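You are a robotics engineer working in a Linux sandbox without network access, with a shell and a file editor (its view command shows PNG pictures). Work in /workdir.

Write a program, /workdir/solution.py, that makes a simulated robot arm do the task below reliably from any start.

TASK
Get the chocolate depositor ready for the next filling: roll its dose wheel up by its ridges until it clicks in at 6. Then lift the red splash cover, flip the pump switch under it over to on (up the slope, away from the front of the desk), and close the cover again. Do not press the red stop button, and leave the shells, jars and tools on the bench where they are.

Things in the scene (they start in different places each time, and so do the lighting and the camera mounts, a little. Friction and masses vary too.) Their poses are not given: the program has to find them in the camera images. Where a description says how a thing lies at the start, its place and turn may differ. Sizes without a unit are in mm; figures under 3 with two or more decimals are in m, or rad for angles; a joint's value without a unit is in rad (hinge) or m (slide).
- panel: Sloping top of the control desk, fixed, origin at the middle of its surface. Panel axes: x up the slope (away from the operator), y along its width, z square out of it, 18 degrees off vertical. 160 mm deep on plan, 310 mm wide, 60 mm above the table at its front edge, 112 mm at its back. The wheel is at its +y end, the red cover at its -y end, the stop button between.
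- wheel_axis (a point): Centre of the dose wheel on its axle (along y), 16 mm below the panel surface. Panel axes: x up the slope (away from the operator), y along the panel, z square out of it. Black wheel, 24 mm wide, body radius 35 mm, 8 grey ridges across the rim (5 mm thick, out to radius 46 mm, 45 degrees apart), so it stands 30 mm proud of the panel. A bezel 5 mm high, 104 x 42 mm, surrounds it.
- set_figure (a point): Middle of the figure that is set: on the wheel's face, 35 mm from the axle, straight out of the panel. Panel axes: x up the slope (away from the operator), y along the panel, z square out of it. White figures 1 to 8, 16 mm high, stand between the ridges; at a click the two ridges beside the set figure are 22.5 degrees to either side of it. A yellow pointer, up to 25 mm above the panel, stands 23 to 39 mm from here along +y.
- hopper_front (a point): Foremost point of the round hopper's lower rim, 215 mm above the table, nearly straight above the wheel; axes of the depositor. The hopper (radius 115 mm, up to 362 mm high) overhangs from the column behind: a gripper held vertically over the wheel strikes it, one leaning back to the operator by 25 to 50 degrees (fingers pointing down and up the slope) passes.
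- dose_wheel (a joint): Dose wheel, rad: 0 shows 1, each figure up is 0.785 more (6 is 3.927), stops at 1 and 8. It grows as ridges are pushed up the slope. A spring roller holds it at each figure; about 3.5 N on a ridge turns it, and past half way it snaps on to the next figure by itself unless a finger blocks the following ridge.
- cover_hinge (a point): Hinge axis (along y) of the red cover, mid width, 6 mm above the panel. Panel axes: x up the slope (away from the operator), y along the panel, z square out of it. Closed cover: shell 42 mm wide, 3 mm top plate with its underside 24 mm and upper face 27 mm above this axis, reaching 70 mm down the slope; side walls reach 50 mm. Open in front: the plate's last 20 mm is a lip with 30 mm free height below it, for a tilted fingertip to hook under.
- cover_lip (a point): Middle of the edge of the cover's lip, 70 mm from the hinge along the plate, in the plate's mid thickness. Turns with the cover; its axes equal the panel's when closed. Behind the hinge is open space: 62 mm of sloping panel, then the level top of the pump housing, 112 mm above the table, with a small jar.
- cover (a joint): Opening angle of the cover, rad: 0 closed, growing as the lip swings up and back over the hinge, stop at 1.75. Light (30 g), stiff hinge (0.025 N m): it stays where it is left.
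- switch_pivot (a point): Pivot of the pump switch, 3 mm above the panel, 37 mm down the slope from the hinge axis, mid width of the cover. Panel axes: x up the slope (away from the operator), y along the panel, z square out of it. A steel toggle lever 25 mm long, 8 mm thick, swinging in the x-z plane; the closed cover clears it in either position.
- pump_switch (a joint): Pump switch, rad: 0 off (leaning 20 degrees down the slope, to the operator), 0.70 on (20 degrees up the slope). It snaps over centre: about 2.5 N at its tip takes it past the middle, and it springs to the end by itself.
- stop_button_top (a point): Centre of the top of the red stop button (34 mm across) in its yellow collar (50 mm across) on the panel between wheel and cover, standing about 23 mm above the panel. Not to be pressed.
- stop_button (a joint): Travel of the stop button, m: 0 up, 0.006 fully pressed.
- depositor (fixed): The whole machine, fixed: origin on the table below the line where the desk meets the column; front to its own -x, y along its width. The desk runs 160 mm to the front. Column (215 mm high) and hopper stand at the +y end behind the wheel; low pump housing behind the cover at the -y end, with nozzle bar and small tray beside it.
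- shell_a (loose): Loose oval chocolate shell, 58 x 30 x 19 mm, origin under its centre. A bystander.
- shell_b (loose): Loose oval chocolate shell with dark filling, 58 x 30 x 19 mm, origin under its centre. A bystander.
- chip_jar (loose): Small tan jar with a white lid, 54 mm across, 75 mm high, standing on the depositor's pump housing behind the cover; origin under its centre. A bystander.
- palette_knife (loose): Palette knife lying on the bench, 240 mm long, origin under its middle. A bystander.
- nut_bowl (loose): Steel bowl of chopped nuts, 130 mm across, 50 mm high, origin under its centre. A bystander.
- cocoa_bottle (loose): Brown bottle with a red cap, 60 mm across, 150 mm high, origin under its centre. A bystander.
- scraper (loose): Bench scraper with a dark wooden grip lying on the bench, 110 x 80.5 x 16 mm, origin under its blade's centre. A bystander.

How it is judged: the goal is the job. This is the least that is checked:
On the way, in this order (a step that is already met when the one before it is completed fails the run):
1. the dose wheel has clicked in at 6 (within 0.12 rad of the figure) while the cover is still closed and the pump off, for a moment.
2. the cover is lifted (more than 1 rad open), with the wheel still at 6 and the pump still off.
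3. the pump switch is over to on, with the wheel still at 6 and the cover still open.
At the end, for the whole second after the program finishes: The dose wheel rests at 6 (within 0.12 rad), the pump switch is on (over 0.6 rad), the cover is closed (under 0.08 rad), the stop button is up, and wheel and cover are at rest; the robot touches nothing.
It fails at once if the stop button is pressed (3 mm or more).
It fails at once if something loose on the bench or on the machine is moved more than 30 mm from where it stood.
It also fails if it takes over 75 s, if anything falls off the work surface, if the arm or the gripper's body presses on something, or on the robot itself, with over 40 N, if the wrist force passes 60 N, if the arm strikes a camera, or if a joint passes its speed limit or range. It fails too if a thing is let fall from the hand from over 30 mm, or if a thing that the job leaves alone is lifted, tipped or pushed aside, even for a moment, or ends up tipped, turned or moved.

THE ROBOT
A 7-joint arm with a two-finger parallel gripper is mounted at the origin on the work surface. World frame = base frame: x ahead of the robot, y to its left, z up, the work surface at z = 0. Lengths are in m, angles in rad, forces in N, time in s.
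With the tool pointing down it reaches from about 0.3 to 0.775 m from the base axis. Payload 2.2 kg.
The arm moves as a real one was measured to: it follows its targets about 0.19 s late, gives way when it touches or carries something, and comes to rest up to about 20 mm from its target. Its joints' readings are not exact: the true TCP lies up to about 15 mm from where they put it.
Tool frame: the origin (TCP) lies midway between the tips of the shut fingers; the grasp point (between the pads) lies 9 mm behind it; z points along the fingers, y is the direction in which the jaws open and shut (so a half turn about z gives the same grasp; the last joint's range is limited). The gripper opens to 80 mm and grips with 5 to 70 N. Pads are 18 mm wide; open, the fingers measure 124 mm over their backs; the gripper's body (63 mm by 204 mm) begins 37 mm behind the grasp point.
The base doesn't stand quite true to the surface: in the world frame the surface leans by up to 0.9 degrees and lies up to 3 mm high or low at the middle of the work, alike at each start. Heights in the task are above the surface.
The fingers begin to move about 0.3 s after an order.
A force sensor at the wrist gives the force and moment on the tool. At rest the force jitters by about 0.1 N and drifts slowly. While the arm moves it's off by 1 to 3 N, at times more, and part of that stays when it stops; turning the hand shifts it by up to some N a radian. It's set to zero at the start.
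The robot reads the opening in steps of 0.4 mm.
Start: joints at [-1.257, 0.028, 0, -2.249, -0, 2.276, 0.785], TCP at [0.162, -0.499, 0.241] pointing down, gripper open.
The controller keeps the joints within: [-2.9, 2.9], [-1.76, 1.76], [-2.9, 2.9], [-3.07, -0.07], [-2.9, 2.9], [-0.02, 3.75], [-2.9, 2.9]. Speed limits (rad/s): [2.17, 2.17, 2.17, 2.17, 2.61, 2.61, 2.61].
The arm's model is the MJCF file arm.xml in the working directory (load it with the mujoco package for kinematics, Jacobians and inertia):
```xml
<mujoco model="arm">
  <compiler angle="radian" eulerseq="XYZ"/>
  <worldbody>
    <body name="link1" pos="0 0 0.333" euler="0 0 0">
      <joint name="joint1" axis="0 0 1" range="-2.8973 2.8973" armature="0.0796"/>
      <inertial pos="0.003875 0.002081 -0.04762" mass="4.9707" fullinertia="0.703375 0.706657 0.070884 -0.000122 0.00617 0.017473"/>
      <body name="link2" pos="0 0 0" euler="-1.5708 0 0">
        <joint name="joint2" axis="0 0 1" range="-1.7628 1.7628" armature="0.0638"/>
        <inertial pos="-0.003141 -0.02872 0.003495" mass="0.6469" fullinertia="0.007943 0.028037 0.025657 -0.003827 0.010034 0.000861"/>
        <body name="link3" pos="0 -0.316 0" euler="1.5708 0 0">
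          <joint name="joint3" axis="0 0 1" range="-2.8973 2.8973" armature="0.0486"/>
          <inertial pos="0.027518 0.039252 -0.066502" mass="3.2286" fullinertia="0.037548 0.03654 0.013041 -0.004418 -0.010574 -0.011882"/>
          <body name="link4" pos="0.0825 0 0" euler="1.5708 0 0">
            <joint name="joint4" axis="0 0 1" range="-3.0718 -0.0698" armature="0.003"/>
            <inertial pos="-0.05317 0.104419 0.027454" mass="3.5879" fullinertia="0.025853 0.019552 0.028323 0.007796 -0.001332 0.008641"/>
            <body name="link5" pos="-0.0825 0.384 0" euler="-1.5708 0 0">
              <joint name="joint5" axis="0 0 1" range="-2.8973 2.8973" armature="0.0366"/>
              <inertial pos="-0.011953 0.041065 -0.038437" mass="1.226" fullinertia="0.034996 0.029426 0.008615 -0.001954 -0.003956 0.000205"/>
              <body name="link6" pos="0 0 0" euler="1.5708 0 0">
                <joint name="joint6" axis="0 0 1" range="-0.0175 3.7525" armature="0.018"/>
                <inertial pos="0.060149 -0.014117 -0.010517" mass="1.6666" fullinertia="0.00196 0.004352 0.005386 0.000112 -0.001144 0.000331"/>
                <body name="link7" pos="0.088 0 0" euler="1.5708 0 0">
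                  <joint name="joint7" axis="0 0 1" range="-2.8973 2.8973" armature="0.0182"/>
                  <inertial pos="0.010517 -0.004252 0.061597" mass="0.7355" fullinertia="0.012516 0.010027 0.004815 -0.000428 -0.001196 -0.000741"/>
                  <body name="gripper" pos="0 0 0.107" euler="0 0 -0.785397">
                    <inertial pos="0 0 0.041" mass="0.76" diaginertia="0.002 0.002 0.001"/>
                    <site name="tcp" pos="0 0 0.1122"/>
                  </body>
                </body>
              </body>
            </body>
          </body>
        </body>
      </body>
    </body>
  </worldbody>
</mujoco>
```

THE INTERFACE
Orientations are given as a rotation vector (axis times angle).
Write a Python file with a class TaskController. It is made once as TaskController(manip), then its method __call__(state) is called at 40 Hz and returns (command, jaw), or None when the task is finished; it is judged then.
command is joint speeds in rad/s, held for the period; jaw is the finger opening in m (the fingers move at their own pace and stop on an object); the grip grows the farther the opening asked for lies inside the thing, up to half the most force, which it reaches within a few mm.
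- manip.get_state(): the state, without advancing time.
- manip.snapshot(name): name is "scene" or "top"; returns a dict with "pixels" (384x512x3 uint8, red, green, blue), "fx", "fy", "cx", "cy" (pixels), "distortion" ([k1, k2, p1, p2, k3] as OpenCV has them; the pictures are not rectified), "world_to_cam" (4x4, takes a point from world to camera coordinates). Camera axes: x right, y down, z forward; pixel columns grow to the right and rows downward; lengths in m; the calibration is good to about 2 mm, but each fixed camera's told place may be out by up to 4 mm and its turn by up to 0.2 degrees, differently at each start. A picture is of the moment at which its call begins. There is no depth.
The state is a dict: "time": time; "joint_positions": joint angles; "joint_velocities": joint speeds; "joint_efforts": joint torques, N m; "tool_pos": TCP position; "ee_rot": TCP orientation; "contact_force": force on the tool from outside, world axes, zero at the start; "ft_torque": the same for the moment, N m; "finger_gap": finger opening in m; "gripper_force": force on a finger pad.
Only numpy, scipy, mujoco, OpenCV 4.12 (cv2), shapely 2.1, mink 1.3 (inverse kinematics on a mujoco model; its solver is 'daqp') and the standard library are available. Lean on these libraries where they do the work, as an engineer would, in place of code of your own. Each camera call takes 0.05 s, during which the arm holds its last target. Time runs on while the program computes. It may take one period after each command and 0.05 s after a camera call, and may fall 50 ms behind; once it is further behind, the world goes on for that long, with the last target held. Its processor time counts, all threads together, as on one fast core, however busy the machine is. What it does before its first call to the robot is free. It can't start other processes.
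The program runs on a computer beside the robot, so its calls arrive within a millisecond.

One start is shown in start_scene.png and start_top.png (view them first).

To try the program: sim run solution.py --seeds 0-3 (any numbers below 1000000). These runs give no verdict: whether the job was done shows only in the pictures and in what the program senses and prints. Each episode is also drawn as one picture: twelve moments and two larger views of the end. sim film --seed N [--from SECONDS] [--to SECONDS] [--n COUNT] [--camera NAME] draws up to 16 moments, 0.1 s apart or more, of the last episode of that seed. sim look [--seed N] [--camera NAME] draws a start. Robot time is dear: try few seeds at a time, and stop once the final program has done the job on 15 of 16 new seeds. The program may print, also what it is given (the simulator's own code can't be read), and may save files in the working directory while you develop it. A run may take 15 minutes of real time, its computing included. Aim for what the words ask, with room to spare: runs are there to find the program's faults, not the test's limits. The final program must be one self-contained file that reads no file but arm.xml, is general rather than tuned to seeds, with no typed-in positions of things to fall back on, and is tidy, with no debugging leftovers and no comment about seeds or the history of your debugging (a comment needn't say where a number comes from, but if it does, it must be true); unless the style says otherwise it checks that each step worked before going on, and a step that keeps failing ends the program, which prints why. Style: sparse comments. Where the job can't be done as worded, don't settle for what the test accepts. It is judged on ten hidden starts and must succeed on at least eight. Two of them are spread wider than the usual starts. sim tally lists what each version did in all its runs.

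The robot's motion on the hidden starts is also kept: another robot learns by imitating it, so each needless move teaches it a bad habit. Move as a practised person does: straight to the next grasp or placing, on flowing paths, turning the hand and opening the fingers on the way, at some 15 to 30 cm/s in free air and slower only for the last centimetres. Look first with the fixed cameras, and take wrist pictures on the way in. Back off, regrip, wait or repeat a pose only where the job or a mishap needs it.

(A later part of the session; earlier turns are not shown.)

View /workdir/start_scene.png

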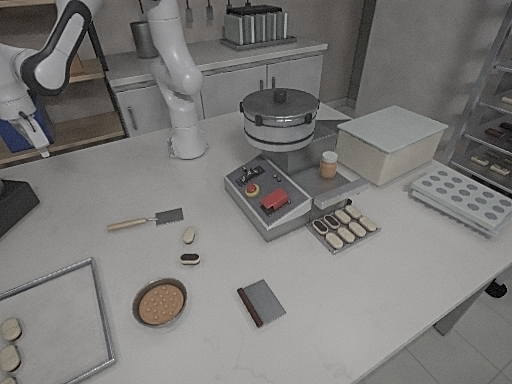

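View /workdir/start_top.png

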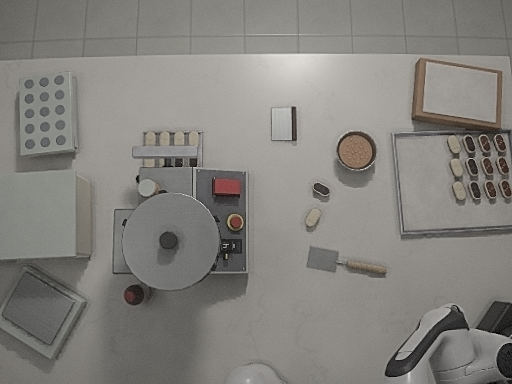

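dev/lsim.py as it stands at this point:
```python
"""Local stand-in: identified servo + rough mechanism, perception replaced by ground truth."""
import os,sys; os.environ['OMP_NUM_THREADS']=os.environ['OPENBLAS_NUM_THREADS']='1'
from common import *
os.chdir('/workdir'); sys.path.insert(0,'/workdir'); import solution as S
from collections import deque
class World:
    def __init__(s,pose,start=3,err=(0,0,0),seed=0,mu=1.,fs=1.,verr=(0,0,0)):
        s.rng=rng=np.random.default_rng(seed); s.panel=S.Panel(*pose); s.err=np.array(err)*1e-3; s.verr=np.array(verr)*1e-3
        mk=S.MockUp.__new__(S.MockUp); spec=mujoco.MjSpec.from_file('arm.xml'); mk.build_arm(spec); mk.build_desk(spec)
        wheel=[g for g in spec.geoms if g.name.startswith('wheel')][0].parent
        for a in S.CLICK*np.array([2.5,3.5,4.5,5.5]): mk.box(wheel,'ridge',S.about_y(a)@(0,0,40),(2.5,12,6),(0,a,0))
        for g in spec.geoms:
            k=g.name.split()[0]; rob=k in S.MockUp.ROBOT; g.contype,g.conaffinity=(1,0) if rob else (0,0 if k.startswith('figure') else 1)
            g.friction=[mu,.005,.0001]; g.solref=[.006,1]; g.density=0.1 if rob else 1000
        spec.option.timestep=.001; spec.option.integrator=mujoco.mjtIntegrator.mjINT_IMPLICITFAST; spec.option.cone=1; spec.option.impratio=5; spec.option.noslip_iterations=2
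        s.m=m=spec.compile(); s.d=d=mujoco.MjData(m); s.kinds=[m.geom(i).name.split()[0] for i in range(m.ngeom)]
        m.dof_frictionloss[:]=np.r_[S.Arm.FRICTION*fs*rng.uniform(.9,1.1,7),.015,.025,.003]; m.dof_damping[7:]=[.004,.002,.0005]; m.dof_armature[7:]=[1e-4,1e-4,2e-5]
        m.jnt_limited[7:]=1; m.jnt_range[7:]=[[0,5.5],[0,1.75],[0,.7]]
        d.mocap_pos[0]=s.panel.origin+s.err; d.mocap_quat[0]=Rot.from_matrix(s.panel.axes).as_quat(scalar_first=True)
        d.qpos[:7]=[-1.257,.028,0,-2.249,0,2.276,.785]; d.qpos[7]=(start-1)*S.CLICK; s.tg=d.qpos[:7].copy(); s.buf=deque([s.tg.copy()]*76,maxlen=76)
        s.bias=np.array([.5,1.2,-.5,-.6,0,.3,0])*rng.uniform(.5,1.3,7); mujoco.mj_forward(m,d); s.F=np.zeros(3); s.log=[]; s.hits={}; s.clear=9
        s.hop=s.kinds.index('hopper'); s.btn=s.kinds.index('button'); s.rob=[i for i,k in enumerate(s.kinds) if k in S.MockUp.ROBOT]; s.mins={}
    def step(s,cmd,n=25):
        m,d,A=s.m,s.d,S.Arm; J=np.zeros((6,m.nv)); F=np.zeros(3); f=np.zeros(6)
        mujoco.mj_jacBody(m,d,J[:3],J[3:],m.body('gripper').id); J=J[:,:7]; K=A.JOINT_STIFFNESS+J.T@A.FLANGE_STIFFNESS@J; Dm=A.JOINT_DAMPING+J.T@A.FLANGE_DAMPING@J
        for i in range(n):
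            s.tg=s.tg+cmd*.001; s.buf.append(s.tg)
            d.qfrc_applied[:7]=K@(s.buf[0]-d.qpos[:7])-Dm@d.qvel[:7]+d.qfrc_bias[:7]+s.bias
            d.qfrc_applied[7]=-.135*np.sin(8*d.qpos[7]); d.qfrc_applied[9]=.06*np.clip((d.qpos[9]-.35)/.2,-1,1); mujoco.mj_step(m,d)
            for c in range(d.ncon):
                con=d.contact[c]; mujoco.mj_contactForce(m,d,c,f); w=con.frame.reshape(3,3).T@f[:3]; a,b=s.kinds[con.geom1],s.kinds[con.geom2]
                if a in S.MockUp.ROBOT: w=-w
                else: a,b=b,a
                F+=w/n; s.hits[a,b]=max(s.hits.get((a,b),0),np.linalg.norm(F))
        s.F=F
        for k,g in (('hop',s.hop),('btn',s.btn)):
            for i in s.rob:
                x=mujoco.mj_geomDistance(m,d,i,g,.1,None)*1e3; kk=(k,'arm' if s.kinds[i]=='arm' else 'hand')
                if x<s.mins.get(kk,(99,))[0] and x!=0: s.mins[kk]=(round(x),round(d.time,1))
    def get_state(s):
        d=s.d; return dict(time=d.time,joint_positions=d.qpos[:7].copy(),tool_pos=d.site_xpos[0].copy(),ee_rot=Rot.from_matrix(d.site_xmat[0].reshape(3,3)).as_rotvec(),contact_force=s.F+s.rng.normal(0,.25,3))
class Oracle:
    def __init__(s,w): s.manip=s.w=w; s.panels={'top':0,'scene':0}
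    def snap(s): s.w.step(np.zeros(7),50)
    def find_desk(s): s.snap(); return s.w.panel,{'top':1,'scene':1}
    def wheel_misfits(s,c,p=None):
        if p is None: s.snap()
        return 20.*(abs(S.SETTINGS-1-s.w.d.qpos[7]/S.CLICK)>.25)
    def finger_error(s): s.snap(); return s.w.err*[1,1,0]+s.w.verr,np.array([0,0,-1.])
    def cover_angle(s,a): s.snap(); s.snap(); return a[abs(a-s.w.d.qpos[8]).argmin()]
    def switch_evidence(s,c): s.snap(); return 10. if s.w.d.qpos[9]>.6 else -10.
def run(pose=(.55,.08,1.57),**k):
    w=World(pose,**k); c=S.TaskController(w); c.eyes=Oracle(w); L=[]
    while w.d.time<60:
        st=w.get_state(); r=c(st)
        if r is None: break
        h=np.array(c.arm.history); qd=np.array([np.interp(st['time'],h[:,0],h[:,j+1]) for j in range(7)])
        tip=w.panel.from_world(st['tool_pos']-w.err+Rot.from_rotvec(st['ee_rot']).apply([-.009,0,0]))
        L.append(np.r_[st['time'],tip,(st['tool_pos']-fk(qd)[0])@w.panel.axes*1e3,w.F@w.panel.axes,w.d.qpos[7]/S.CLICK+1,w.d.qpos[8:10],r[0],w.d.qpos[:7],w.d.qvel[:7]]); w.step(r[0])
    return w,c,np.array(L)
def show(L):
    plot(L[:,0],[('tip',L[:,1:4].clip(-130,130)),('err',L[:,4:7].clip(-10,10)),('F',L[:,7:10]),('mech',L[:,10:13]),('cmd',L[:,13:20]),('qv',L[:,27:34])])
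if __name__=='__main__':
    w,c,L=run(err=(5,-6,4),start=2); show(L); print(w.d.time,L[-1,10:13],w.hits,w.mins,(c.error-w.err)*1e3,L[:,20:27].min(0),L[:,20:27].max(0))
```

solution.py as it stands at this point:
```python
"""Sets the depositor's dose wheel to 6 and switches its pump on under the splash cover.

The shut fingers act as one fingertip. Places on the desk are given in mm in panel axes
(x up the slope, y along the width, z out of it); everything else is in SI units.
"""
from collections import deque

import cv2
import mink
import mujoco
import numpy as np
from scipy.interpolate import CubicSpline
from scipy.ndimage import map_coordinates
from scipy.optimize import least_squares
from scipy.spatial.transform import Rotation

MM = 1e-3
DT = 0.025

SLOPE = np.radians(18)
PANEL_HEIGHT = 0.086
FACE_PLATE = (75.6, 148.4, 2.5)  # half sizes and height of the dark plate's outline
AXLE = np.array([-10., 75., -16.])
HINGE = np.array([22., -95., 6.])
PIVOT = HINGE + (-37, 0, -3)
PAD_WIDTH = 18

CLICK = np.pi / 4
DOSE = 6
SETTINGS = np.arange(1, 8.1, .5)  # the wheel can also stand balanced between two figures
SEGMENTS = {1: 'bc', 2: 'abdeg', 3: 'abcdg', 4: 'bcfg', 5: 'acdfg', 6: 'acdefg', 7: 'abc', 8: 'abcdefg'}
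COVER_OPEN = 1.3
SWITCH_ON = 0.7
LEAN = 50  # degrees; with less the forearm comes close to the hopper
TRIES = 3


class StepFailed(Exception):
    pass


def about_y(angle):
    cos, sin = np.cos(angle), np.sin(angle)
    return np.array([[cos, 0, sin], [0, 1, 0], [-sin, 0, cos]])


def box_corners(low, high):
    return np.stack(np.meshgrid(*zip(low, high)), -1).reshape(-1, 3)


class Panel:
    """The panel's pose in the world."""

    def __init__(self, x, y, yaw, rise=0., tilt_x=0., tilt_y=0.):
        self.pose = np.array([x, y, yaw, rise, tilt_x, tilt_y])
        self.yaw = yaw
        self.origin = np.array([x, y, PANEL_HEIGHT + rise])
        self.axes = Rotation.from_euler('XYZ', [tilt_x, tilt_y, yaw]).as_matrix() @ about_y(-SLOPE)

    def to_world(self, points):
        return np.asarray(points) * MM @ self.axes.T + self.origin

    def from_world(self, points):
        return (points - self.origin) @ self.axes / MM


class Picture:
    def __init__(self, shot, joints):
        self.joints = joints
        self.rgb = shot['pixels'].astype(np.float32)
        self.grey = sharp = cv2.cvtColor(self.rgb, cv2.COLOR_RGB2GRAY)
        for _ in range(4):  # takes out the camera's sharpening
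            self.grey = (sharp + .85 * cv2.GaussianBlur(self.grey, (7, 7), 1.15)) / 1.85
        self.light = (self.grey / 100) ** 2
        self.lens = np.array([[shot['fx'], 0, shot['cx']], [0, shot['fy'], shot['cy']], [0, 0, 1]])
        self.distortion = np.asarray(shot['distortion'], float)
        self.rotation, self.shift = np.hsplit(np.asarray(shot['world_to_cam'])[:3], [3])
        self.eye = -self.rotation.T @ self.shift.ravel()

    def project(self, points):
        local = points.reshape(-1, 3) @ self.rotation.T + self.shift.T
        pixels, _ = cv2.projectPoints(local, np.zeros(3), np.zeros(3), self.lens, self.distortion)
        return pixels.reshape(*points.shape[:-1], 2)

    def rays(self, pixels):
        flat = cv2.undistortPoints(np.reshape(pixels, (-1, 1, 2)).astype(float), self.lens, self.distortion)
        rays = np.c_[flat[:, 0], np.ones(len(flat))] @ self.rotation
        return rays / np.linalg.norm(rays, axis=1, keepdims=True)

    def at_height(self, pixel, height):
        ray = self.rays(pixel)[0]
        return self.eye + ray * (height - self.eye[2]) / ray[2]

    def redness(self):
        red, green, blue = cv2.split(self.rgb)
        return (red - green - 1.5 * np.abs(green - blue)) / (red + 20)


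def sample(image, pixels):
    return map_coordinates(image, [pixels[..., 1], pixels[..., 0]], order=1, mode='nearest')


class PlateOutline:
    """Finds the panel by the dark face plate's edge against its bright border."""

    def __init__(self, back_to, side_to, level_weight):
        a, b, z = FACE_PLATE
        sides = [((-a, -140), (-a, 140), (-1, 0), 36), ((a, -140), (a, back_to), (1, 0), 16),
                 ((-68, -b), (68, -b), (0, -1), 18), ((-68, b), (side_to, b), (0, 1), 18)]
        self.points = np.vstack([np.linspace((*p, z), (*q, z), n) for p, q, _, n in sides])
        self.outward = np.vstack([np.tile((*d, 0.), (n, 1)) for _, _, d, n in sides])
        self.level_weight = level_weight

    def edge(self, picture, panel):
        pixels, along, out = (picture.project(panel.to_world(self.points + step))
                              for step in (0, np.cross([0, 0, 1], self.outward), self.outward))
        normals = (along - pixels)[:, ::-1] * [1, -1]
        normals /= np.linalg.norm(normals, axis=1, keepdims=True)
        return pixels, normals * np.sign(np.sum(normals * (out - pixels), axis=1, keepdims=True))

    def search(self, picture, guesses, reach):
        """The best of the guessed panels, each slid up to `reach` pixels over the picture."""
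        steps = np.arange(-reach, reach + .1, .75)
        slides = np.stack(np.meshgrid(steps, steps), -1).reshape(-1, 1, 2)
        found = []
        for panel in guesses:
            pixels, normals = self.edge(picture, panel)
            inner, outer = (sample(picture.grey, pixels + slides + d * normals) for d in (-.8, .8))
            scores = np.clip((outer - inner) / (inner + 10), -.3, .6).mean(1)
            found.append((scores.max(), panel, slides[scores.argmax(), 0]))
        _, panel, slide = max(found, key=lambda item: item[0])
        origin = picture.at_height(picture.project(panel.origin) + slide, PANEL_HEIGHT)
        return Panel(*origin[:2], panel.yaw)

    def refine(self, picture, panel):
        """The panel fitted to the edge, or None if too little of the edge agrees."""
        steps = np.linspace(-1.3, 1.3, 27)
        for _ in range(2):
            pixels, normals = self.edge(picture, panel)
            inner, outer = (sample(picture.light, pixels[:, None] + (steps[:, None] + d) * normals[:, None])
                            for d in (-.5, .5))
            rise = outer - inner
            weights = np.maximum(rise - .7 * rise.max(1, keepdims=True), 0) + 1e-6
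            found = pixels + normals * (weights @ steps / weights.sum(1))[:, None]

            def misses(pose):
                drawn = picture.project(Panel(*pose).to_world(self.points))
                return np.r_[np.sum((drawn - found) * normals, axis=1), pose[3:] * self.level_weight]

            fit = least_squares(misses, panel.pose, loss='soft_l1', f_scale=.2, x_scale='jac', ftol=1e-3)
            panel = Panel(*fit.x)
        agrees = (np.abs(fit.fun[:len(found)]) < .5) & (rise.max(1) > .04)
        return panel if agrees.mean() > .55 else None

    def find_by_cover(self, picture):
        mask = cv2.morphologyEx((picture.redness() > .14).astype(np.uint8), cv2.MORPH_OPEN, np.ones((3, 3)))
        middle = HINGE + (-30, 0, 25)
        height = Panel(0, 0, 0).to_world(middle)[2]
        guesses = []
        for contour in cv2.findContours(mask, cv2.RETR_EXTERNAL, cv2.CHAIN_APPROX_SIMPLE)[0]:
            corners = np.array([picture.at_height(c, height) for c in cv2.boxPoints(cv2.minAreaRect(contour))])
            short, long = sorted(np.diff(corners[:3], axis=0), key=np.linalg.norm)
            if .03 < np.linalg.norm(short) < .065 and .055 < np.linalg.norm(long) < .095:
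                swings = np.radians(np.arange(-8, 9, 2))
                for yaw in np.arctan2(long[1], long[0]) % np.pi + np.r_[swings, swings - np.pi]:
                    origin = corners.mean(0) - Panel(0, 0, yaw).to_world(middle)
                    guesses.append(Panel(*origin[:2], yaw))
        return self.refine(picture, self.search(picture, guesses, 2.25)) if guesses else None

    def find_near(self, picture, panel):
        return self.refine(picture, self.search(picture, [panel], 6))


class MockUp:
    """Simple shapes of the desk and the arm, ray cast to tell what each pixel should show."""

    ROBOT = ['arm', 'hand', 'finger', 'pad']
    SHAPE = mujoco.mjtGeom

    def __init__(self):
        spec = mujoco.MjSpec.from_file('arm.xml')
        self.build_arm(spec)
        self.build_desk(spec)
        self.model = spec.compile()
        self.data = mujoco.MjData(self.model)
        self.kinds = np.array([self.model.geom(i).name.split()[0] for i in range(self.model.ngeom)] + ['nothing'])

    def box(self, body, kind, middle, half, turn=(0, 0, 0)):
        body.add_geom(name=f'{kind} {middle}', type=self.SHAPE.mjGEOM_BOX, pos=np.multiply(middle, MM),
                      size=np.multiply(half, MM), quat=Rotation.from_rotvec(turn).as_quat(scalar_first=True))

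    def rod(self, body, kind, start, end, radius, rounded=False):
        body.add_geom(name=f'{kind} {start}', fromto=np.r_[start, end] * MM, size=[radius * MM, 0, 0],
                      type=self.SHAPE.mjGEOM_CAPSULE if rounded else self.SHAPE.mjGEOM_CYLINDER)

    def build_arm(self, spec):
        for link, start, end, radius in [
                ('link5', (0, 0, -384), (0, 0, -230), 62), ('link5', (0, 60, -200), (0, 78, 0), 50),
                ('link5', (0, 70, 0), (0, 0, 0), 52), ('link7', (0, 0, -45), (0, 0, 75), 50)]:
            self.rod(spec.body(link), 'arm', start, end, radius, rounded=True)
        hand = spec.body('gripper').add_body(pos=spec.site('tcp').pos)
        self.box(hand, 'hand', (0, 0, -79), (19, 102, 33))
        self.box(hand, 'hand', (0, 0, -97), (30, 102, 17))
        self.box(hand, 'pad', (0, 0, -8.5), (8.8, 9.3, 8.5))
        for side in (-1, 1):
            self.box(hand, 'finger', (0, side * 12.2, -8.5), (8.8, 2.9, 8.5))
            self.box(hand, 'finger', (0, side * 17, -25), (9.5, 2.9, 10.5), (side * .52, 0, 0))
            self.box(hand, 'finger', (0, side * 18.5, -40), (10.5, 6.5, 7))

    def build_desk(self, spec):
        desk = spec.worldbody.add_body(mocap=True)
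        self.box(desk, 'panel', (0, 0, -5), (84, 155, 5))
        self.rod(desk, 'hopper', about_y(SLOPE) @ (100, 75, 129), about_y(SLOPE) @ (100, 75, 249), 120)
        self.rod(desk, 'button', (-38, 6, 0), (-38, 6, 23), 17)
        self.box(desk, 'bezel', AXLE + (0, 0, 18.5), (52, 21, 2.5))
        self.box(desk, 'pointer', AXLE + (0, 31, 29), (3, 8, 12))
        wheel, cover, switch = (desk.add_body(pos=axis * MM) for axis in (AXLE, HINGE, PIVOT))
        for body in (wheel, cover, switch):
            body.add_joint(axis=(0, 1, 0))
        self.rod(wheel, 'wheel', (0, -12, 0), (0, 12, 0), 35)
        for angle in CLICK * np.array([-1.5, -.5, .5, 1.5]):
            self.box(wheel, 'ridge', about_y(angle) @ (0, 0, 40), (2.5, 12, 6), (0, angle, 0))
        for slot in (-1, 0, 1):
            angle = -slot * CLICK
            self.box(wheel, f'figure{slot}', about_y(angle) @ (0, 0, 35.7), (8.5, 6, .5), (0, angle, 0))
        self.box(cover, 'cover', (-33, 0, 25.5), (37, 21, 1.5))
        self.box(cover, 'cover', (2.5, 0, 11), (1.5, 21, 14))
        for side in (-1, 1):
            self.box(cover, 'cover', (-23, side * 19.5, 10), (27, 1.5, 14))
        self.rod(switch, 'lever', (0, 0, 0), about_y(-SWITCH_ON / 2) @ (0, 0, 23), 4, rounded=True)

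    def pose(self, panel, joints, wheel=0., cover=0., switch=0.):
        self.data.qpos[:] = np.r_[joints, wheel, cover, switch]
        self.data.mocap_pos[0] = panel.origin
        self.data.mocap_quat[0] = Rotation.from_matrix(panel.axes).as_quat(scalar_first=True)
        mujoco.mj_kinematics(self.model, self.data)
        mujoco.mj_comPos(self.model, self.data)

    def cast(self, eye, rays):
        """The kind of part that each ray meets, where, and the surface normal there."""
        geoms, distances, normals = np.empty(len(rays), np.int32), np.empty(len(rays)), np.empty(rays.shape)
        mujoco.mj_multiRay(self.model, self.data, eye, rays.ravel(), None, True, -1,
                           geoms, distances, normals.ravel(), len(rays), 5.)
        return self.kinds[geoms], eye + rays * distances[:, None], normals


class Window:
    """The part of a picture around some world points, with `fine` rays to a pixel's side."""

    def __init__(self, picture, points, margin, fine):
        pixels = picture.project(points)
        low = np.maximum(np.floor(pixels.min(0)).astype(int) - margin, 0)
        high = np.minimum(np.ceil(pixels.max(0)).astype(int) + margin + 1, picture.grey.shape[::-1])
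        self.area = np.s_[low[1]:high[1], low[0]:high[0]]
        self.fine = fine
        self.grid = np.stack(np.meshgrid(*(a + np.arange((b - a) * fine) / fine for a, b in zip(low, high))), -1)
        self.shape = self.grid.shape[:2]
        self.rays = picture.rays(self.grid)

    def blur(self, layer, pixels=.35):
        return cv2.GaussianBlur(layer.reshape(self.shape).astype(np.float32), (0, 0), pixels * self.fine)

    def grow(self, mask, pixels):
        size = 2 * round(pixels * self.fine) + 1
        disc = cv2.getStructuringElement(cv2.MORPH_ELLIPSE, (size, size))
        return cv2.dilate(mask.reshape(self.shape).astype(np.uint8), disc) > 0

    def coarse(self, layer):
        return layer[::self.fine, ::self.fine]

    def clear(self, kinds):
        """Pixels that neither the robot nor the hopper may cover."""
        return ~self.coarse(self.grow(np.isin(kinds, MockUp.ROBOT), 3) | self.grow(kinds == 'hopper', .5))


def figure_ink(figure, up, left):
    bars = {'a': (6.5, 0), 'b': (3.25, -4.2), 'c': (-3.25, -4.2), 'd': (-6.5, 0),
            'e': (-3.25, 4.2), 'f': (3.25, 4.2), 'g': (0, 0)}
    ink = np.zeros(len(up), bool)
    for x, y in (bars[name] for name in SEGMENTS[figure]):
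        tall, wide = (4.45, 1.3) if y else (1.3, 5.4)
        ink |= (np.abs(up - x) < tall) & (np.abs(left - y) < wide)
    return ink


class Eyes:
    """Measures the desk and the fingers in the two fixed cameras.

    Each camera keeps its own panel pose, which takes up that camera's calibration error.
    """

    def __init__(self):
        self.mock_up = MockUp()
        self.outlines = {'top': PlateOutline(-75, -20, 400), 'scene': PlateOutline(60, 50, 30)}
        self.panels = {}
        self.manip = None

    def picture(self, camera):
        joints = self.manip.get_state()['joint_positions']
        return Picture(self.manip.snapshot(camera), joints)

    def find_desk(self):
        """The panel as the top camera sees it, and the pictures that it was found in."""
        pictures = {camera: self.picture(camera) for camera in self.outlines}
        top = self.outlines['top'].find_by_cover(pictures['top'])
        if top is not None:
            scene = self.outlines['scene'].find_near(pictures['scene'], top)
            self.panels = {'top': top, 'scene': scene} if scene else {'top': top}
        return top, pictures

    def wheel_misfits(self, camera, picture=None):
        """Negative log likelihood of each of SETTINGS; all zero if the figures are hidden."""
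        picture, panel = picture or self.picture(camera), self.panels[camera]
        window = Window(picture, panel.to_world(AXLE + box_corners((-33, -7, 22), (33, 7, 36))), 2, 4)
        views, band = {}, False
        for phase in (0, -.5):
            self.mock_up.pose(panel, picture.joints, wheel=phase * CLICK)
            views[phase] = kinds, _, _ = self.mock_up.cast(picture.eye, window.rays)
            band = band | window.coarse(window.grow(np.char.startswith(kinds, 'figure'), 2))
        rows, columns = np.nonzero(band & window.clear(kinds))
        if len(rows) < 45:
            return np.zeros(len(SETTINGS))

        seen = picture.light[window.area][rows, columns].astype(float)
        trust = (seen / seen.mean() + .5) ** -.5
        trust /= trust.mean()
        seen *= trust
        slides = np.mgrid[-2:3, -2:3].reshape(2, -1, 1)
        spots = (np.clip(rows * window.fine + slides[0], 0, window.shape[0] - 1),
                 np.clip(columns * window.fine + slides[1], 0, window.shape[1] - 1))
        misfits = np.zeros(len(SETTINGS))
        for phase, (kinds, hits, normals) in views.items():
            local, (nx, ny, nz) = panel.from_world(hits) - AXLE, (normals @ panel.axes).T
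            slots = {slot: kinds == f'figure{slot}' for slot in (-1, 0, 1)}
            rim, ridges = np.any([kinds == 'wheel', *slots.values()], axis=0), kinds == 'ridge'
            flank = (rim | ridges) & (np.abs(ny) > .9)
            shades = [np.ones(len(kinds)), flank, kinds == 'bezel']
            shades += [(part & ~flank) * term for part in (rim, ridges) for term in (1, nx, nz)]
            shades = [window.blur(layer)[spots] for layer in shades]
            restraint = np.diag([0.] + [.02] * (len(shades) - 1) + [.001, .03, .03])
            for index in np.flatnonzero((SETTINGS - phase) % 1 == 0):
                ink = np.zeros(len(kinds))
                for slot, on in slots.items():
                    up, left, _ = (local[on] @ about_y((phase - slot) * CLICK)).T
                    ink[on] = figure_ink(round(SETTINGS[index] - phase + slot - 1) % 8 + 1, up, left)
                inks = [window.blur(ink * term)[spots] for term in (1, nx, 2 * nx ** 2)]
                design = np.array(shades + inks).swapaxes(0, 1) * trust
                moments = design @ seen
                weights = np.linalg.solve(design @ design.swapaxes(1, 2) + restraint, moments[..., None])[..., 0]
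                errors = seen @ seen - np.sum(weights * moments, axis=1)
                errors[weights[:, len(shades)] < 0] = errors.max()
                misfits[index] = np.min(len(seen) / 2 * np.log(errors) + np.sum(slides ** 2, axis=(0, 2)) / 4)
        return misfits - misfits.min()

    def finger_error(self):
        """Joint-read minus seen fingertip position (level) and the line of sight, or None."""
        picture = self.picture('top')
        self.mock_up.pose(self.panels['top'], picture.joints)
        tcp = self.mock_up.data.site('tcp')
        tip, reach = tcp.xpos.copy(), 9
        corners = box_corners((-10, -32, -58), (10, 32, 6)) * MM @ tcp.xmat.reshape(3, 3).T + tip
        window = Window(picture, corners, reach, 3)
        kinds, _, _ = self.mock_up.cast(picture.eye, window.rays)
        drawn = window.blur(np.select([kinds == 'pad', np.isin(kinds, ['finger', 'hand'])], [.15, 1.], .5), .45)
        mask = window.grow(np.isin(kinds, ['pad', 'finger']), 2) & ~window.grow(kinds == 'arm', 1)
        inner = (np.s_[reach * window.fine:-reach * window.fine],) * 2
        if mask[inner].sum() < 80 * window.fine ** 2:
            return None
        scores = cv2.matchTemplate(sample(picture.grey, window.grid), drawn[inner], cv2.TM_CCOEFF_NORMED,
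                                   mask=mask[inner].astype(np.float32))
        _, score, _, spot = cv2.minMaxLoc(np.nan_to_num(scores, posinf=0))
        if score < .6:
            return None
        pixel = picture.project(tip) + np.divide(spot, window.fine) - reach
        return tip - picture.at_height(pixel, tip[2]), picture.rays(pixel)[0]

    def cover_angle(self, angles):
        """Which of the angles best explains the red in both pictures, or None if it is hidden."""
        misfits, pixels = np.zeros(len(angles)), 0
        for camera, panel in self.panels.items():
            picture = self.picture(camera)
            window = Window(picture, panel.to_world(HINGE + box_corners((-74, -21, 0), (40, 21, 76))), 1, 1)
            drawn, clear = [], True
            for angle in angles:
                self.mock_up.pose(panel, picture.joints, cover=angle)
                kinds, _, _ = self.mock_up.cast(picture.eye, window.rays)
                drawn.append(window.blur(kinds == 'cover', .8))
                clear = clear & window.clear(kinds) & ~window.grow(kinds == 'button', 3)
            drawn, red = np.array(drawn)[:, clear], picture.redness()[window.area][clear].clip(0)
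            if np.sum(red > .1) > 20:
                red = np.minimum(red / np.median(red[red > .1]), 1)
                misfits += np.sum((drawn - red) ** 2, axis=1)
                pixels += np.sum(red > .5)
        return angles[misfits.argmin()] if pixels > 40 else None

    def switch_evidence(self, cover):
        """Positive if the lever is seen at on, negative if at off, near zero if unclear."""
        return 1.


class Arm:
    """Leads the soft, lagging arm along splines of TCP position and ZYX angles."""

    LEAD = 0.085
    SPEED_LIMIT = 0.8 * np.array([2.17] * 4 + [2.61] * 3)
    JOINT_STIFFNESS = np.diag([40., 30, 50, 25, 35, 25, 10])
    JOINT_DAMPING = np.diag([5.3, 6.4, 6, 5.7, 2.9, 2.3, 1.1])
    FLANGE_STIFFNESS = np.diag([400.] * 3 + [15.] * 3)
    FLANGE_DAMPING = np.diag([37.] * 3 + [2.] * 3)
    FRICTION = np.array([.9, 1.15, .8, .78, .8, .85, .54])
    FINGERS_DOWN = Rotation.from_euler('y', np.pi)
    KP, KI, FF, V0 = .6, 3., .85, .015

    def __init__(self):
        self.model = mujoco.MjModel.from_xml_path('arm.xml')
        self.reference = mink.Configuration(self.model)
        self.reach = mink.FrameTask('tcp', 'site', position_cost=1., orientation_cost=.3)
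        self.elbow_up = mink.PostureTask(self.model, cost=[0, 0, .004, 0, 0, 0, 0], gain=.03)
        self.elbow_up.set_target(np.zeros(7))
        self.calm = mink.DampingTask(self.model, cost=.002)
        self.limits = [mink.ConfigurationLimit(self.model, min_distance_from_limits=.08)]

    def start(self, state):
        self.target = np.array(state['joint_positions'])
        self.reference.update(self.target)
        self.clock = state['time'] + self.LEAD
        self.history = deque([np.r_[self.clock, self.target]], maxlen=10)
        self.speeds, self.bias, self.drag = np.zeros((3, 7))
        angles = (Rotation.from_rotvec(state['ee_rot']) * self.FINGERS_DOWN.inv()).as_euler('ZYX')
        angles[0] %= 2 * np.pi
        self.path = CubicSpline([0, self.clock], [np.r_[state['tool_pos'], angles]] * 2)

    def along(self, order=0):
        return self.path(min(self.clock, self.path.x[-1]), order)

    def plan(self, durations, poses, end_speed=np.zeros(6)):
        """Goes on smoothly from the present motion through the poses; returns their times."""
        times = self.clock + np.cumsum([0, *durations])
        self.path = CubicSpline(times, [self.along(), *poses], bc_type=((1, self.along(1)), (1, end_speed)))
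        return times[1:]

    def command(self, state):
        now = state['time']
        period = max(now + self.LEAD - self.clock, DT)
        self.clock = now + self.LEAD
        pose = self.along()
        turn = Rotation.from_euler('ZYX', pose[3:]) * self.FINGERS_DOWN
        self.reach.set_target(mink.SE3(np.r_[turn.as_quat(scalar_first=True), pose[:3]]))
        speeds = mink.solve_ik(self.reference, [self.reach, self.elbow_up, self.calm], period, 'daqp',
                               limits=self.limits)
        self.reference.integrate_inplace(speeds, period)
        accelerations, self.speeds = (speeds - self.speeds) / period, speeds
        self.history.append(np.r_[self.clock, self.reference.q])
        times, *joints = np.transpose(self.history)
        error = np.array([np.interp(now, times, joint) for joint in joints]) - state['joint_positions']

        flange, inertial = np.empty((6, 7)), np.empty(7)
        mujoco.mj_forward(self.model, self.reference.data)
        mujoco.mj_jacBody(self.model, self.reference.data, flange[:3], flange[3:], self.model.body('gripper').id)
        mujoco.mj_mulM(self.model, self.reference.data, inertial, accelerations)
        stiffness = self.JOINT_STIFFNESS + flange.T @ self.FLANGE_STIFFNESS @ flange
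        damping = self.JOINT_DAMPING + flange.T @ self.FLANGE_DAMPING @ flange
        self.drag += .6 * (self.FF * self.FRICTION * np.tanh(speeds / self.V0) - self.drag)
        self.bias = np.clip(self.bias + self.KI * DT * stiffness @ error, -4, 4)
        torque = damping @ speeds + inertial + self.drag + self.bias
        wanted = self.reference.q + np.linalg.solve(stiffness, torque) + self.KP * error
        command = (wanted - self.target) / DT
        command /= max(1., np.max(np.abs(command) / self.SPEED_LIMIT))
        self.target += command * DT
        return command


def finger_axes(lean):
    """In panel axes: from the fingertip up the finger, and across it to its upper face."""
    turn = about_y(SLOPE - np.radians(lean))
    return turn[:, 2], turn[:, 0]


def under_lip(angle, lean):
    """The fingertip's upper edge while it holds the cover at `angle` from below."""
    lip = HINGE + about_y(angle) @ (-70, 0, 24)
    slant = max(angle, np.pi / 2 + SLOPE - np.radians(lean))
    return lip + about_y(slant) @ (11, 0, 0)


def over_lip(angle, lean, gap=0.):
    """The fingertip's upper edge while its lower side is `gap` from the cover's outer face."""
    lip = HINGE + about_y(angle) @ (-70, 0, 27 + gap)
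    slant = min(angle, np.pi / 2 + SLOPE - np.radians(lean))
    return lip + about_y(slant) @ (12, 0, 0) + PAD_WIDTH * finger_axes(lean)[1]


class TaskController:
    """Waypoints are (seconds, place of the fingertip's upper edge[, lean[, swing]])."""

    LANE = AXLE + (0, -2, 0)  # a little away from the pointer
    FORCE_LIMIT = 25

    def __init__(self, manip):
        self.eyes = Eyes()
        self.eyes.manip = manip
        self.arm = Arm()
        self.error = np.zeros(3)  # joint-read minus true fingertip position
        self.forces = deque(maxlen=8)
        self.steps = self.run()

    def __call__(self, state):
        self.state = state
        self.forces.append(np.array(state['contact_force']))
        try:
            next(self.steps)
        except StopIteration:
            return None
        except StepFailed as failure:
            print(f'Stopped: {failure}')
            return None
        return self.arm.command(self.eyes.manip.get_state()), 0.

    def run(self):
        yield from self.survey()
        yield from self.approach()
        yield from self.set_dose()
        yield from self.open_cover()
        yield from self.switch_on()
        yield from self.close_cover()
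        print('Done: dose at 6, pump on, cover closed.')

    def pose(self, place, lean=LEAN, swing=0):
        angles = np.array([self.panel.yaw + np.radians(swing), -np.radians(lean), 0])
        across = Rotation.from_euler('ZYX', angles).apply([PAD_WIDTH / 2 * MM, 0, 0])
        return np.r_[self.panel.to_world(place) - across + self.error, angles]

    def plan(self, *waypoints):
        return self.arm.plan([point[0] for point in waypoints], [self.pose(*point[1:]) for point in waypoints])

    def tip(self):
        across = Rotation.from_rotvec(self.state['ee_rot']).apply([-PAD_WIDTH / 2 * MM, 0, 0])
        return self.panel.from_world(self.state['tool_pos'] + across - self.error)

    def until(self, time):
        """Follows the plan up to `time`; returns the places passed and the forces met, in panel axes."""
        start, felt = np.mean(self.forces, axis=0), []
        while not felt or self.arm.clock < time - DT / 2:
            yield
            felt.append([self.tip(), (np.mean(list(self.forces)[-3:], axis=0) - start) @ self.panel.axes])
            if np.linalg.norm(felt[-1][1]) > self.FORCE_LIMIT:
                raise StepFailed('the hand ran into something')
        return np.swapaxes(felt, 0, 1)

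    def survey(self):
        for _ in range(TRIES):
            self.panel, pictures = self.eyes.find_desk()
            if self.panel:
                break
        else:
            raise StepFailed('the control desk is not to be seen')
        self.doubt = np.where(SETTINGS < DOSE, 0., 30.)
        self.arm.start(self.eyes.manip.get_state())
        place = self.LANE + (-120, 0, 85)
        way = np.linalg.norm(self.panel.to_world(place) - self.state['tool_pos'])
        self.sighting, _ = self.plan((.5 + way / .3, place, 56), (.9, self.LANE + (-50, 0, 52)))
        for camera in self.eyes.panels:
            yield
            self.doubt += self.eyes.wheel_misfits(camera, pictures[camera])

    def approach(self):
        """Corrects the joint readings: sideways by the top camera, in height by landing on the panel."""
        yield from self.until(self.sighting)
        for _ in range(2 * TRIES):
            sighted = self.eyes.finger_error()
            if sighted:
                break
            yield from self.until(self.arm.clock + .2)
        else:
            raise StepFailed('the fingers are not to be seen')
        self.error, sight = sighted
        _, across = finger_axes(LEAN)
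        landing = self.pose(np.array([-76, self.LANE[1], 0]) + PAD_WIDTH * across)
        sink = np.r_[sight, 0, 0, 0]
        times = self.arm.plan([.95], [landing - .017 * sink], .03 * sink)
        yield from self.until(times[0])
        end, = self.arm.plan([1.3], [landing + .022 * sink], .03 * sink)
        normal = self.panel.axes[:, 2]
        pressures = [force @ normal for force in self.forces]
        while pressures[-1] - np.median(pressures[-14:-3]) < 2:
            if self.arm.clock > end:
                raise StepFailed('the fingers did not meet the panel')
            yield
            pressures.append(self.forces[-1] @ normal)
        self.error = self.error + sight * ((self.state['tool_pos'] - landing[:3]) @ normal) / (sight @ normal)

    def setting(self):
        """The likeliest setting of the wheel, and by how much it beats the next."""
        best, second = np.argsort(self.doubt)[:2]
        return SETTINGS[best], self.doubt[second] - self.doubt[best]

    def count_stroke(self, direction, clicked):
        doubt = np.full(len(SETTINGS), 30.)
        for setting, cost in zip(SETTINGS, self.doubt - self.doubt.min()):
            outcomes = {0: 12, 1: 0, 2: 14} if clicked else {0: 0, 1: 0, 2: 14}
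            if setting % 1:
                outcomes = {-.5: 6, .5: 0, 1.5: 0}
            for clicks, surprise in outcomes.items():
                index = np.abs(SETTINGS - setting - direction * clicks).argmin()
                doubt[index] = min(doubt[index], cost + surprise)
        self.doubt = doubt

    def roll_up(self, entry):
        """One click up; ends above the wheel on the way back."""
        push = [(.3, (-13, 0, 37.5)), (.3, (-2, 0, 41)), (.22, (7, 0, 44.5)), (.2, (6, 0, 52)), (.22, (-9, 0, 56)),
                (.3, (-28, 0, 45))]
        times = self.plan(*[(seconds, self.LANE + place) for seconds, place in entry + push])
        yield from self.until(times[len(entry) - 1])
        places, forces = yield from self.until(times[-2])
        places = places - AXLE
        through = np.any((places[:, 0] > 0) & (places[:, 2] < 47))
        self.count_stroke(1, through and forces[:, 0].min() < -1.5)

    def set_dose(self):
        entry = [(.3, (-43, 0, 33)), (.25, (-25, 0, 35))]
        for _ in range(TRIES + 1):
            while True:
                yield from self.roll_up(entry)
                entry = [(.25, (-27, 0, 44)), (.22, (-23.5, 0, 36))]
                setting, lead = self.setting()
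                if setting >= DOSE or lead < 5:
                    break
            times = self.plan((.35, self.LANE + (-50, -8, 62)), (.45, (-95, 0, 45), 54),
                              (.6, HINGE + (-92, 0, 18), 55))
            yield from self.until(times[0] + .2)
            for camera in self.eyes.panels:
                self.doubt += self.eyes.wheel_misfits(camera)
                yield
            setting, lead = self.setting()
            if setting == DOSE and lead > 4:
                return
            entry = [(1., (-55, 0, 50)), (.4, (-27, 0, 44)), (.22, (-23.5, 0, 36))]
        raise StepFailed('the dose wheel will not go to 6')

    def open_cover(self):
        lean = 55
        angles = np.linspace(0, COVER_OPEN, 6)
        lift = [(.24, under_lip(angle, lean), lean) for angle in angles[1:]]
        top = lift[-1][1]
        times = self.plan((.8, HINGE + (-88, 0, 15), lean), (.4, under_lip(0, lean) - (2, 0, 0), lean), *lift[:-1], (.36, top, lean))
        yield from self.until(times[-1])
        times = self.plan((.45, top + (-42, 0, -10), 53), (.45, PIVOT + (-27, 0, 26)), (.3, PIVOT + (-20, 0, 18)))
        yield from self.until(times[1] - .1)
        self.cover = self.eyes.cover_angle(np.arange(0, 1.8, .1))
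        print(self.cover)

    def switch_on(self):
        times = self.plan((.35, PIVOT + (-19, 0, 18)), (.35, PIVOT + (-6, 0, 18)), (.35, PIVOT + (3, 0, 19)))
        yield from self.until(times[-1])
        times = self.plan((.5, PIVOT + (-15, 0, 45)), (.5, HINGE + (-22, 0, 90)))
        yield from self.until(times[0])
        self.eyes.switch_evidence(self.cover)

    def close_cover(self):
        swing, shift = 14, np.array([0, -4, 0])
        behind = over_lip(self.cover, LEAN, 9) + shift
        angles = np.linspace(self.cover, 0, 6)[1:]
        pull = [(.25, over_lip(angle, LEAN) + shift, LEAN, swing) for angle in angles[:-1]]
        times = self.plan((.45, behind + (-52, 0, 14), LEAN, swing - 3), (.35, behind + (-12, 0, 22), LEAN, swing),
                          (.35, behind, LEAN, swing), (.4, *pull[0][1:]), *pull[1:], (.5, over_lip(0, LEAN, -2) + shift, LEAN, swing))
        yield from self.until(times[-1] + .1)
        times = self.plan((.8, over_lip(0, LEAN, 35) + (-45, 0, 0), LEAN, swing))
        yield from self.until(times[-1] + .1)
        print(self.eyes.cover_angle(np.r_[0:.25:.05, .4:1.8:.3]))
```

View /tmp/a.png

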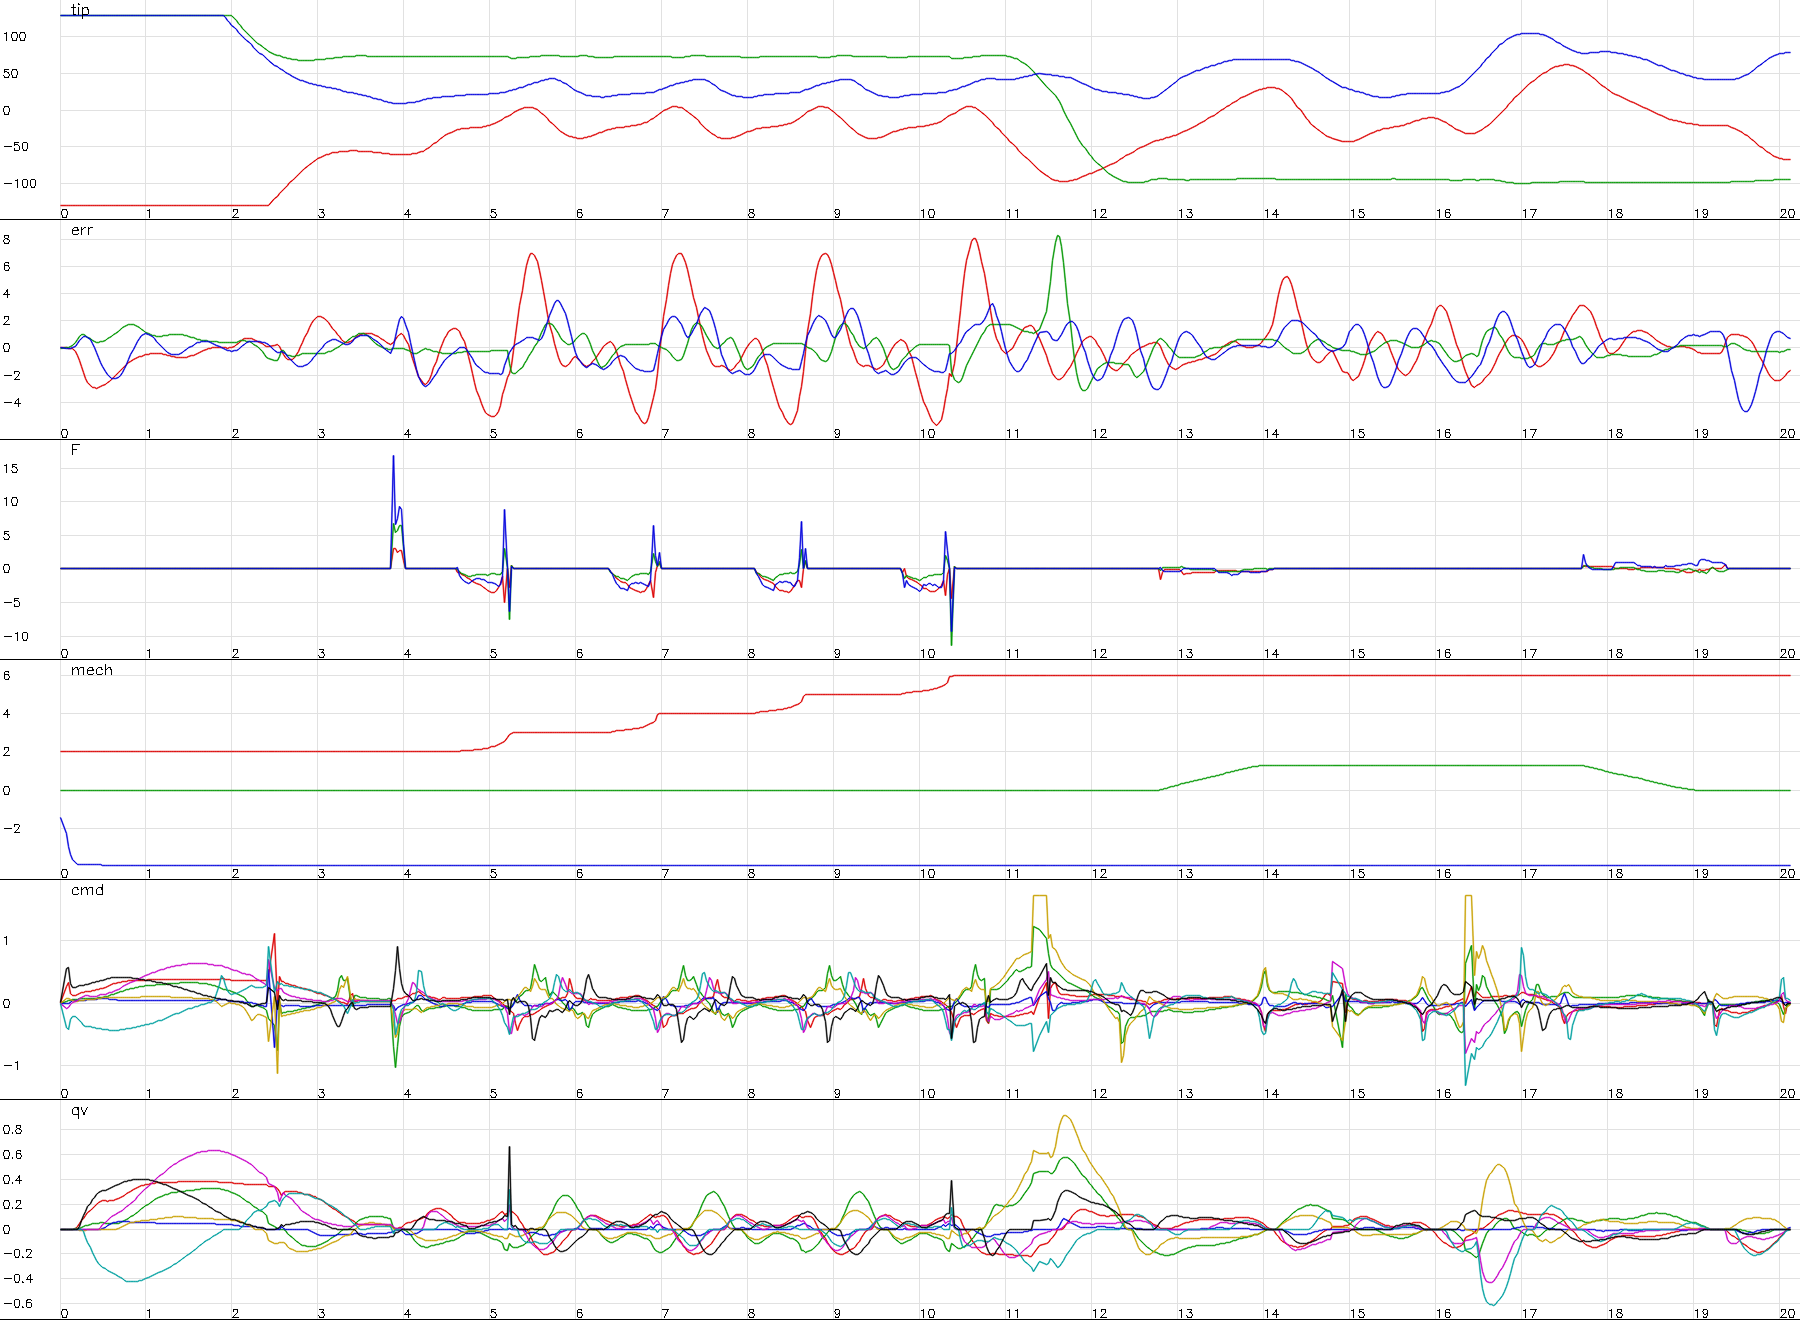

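```bash
cd /workdir/dev; sed -i 's/m.dof_armature\[7:\]=\[1e-4,1e-4,2e-5\]/m.dof_armature[7:]=[2e-4,1e-4,1e-4]; m.jnt_solref[7:]=[.003,1]; m.jnt_solimp[7:,:2]=[.99,.999]/; s/g.solref=\[.006,1\]/g.solref=[.01,1]/; s/contact_force=s.F/joint_velocities=d.qvel[:7].copy(),contact_force=s.F/' lsim.py
python - <<'E'
s=open('../solution.py').read()
s=s.replace("KP, KI, FF, V0 = .6, 3., .85, .015","KP, KI, FF, V0, KD, AL = .6, 3., .85, .015, 0., .6")
s=s.replace("np.r_[self.clock, self.target]","np.r_[self.clock, self.target, np.zeros(7)]").replace("np.r_[self.clock, self.reference.q]","np.r_[self.clock, self.reference.q, speeds]")
s=s.replace("""        times, *joints = np.transpose(self.history)
        error = np.array([np.interp(now, times, joint) for joint in joints]) - state['joint_positions']
""","""        times, *columns = np.transpose(self.history)
        due = np.reshape([np.interp(now, times, column) for column in columns], (2, 7))
        error, slip = due - [state['joint_positions'], state['joint_velocities']]
""").replace("self.KP * error","self.KP * error + self.KD * slip").replace("+= .6 * (self.FF","+= self.AL * (self.FF")
open('../solution.py','w').write(s)
E
cat > tune.py <<'E'
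from lsim import *
from multiprocessing import Pool
import io,contextlib
def one(a):
    x,k=a
    for n,v in x.items(): setattr(S.Arm,n,v)
    with contextlib.redirect_stdout(io.StringIO()): w,c,L=run([(.55,.08,1.57),(.5,.15,1.15),(.6,-.02,1.85),(.52,0,1.4)][k],start=3,seed=k,fs=[1,.85,1.15,1][k])
    e=np.linalg.norm(L[120:,4:7],axis=1); return np.sqrt((e**2).mean()),e.max(),np.abs(np.diff(L[:,13:20],axis=0)).mean()
x=dict(KP=.6,KI=3.,FF=.85,V0=.015,KD=0.,AL=.6,LEAD=.085)
def ev():
    with Pool(4) as p: return np.mean(p.map(one,[(x,k) for k in range(4)]),0)
b=ev(); print(b)
for it in range(2):
  for k,st in dict(KD=.03,KI=.7,KP=.2,FF=.1,V0=.005,LEAD=.012).items():
    for sg in (1,-1):
        n=0
        while True:
            x[k]+=sg*st; e=ev() if x[k]>0 else [9]
            if e[0]<b[0]-.02: b=e; n+=1
            else: x[k]-=sg*st; break
        if n: break
    print(k,x[k],b,flush=True)
E
time python tune.py
```

```text
[ 4.9096 18.4872  0.0472]
KD 0.0 [ 4.9096 18.4872  0.0472]
KI 1.5999999999999999 [ 4.0588 18.5275  0.0459]
KP 0.6000000000000001 [ 4.0588 18.5275  0.0459]
FF 0.85 [ 4.0588 18.5275  0.0459]
V0 0.015 [ 4.0588 18.5275  0.0459]
LEAD 0.085 [ 4.0588 18.5275  0.0459]
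KD 0.03 [ 3.9305 18.4011  0.051 ]
KI 1.5999999999999999 [ 3.9305 18.4011  0.051 ]
KP 1.0 [ 3.6562 18.0112  0.0518]
FF 1.05 [ 3.5421 17.8364  0.0554]
V0 0.015 [ 3.5421 17.8364  0.0554]
LEAD 0.085 [ 3.5421 17.8364  0.0554]

real	1m19.763s
user	4m22.629s
sys	0m1.860s
```

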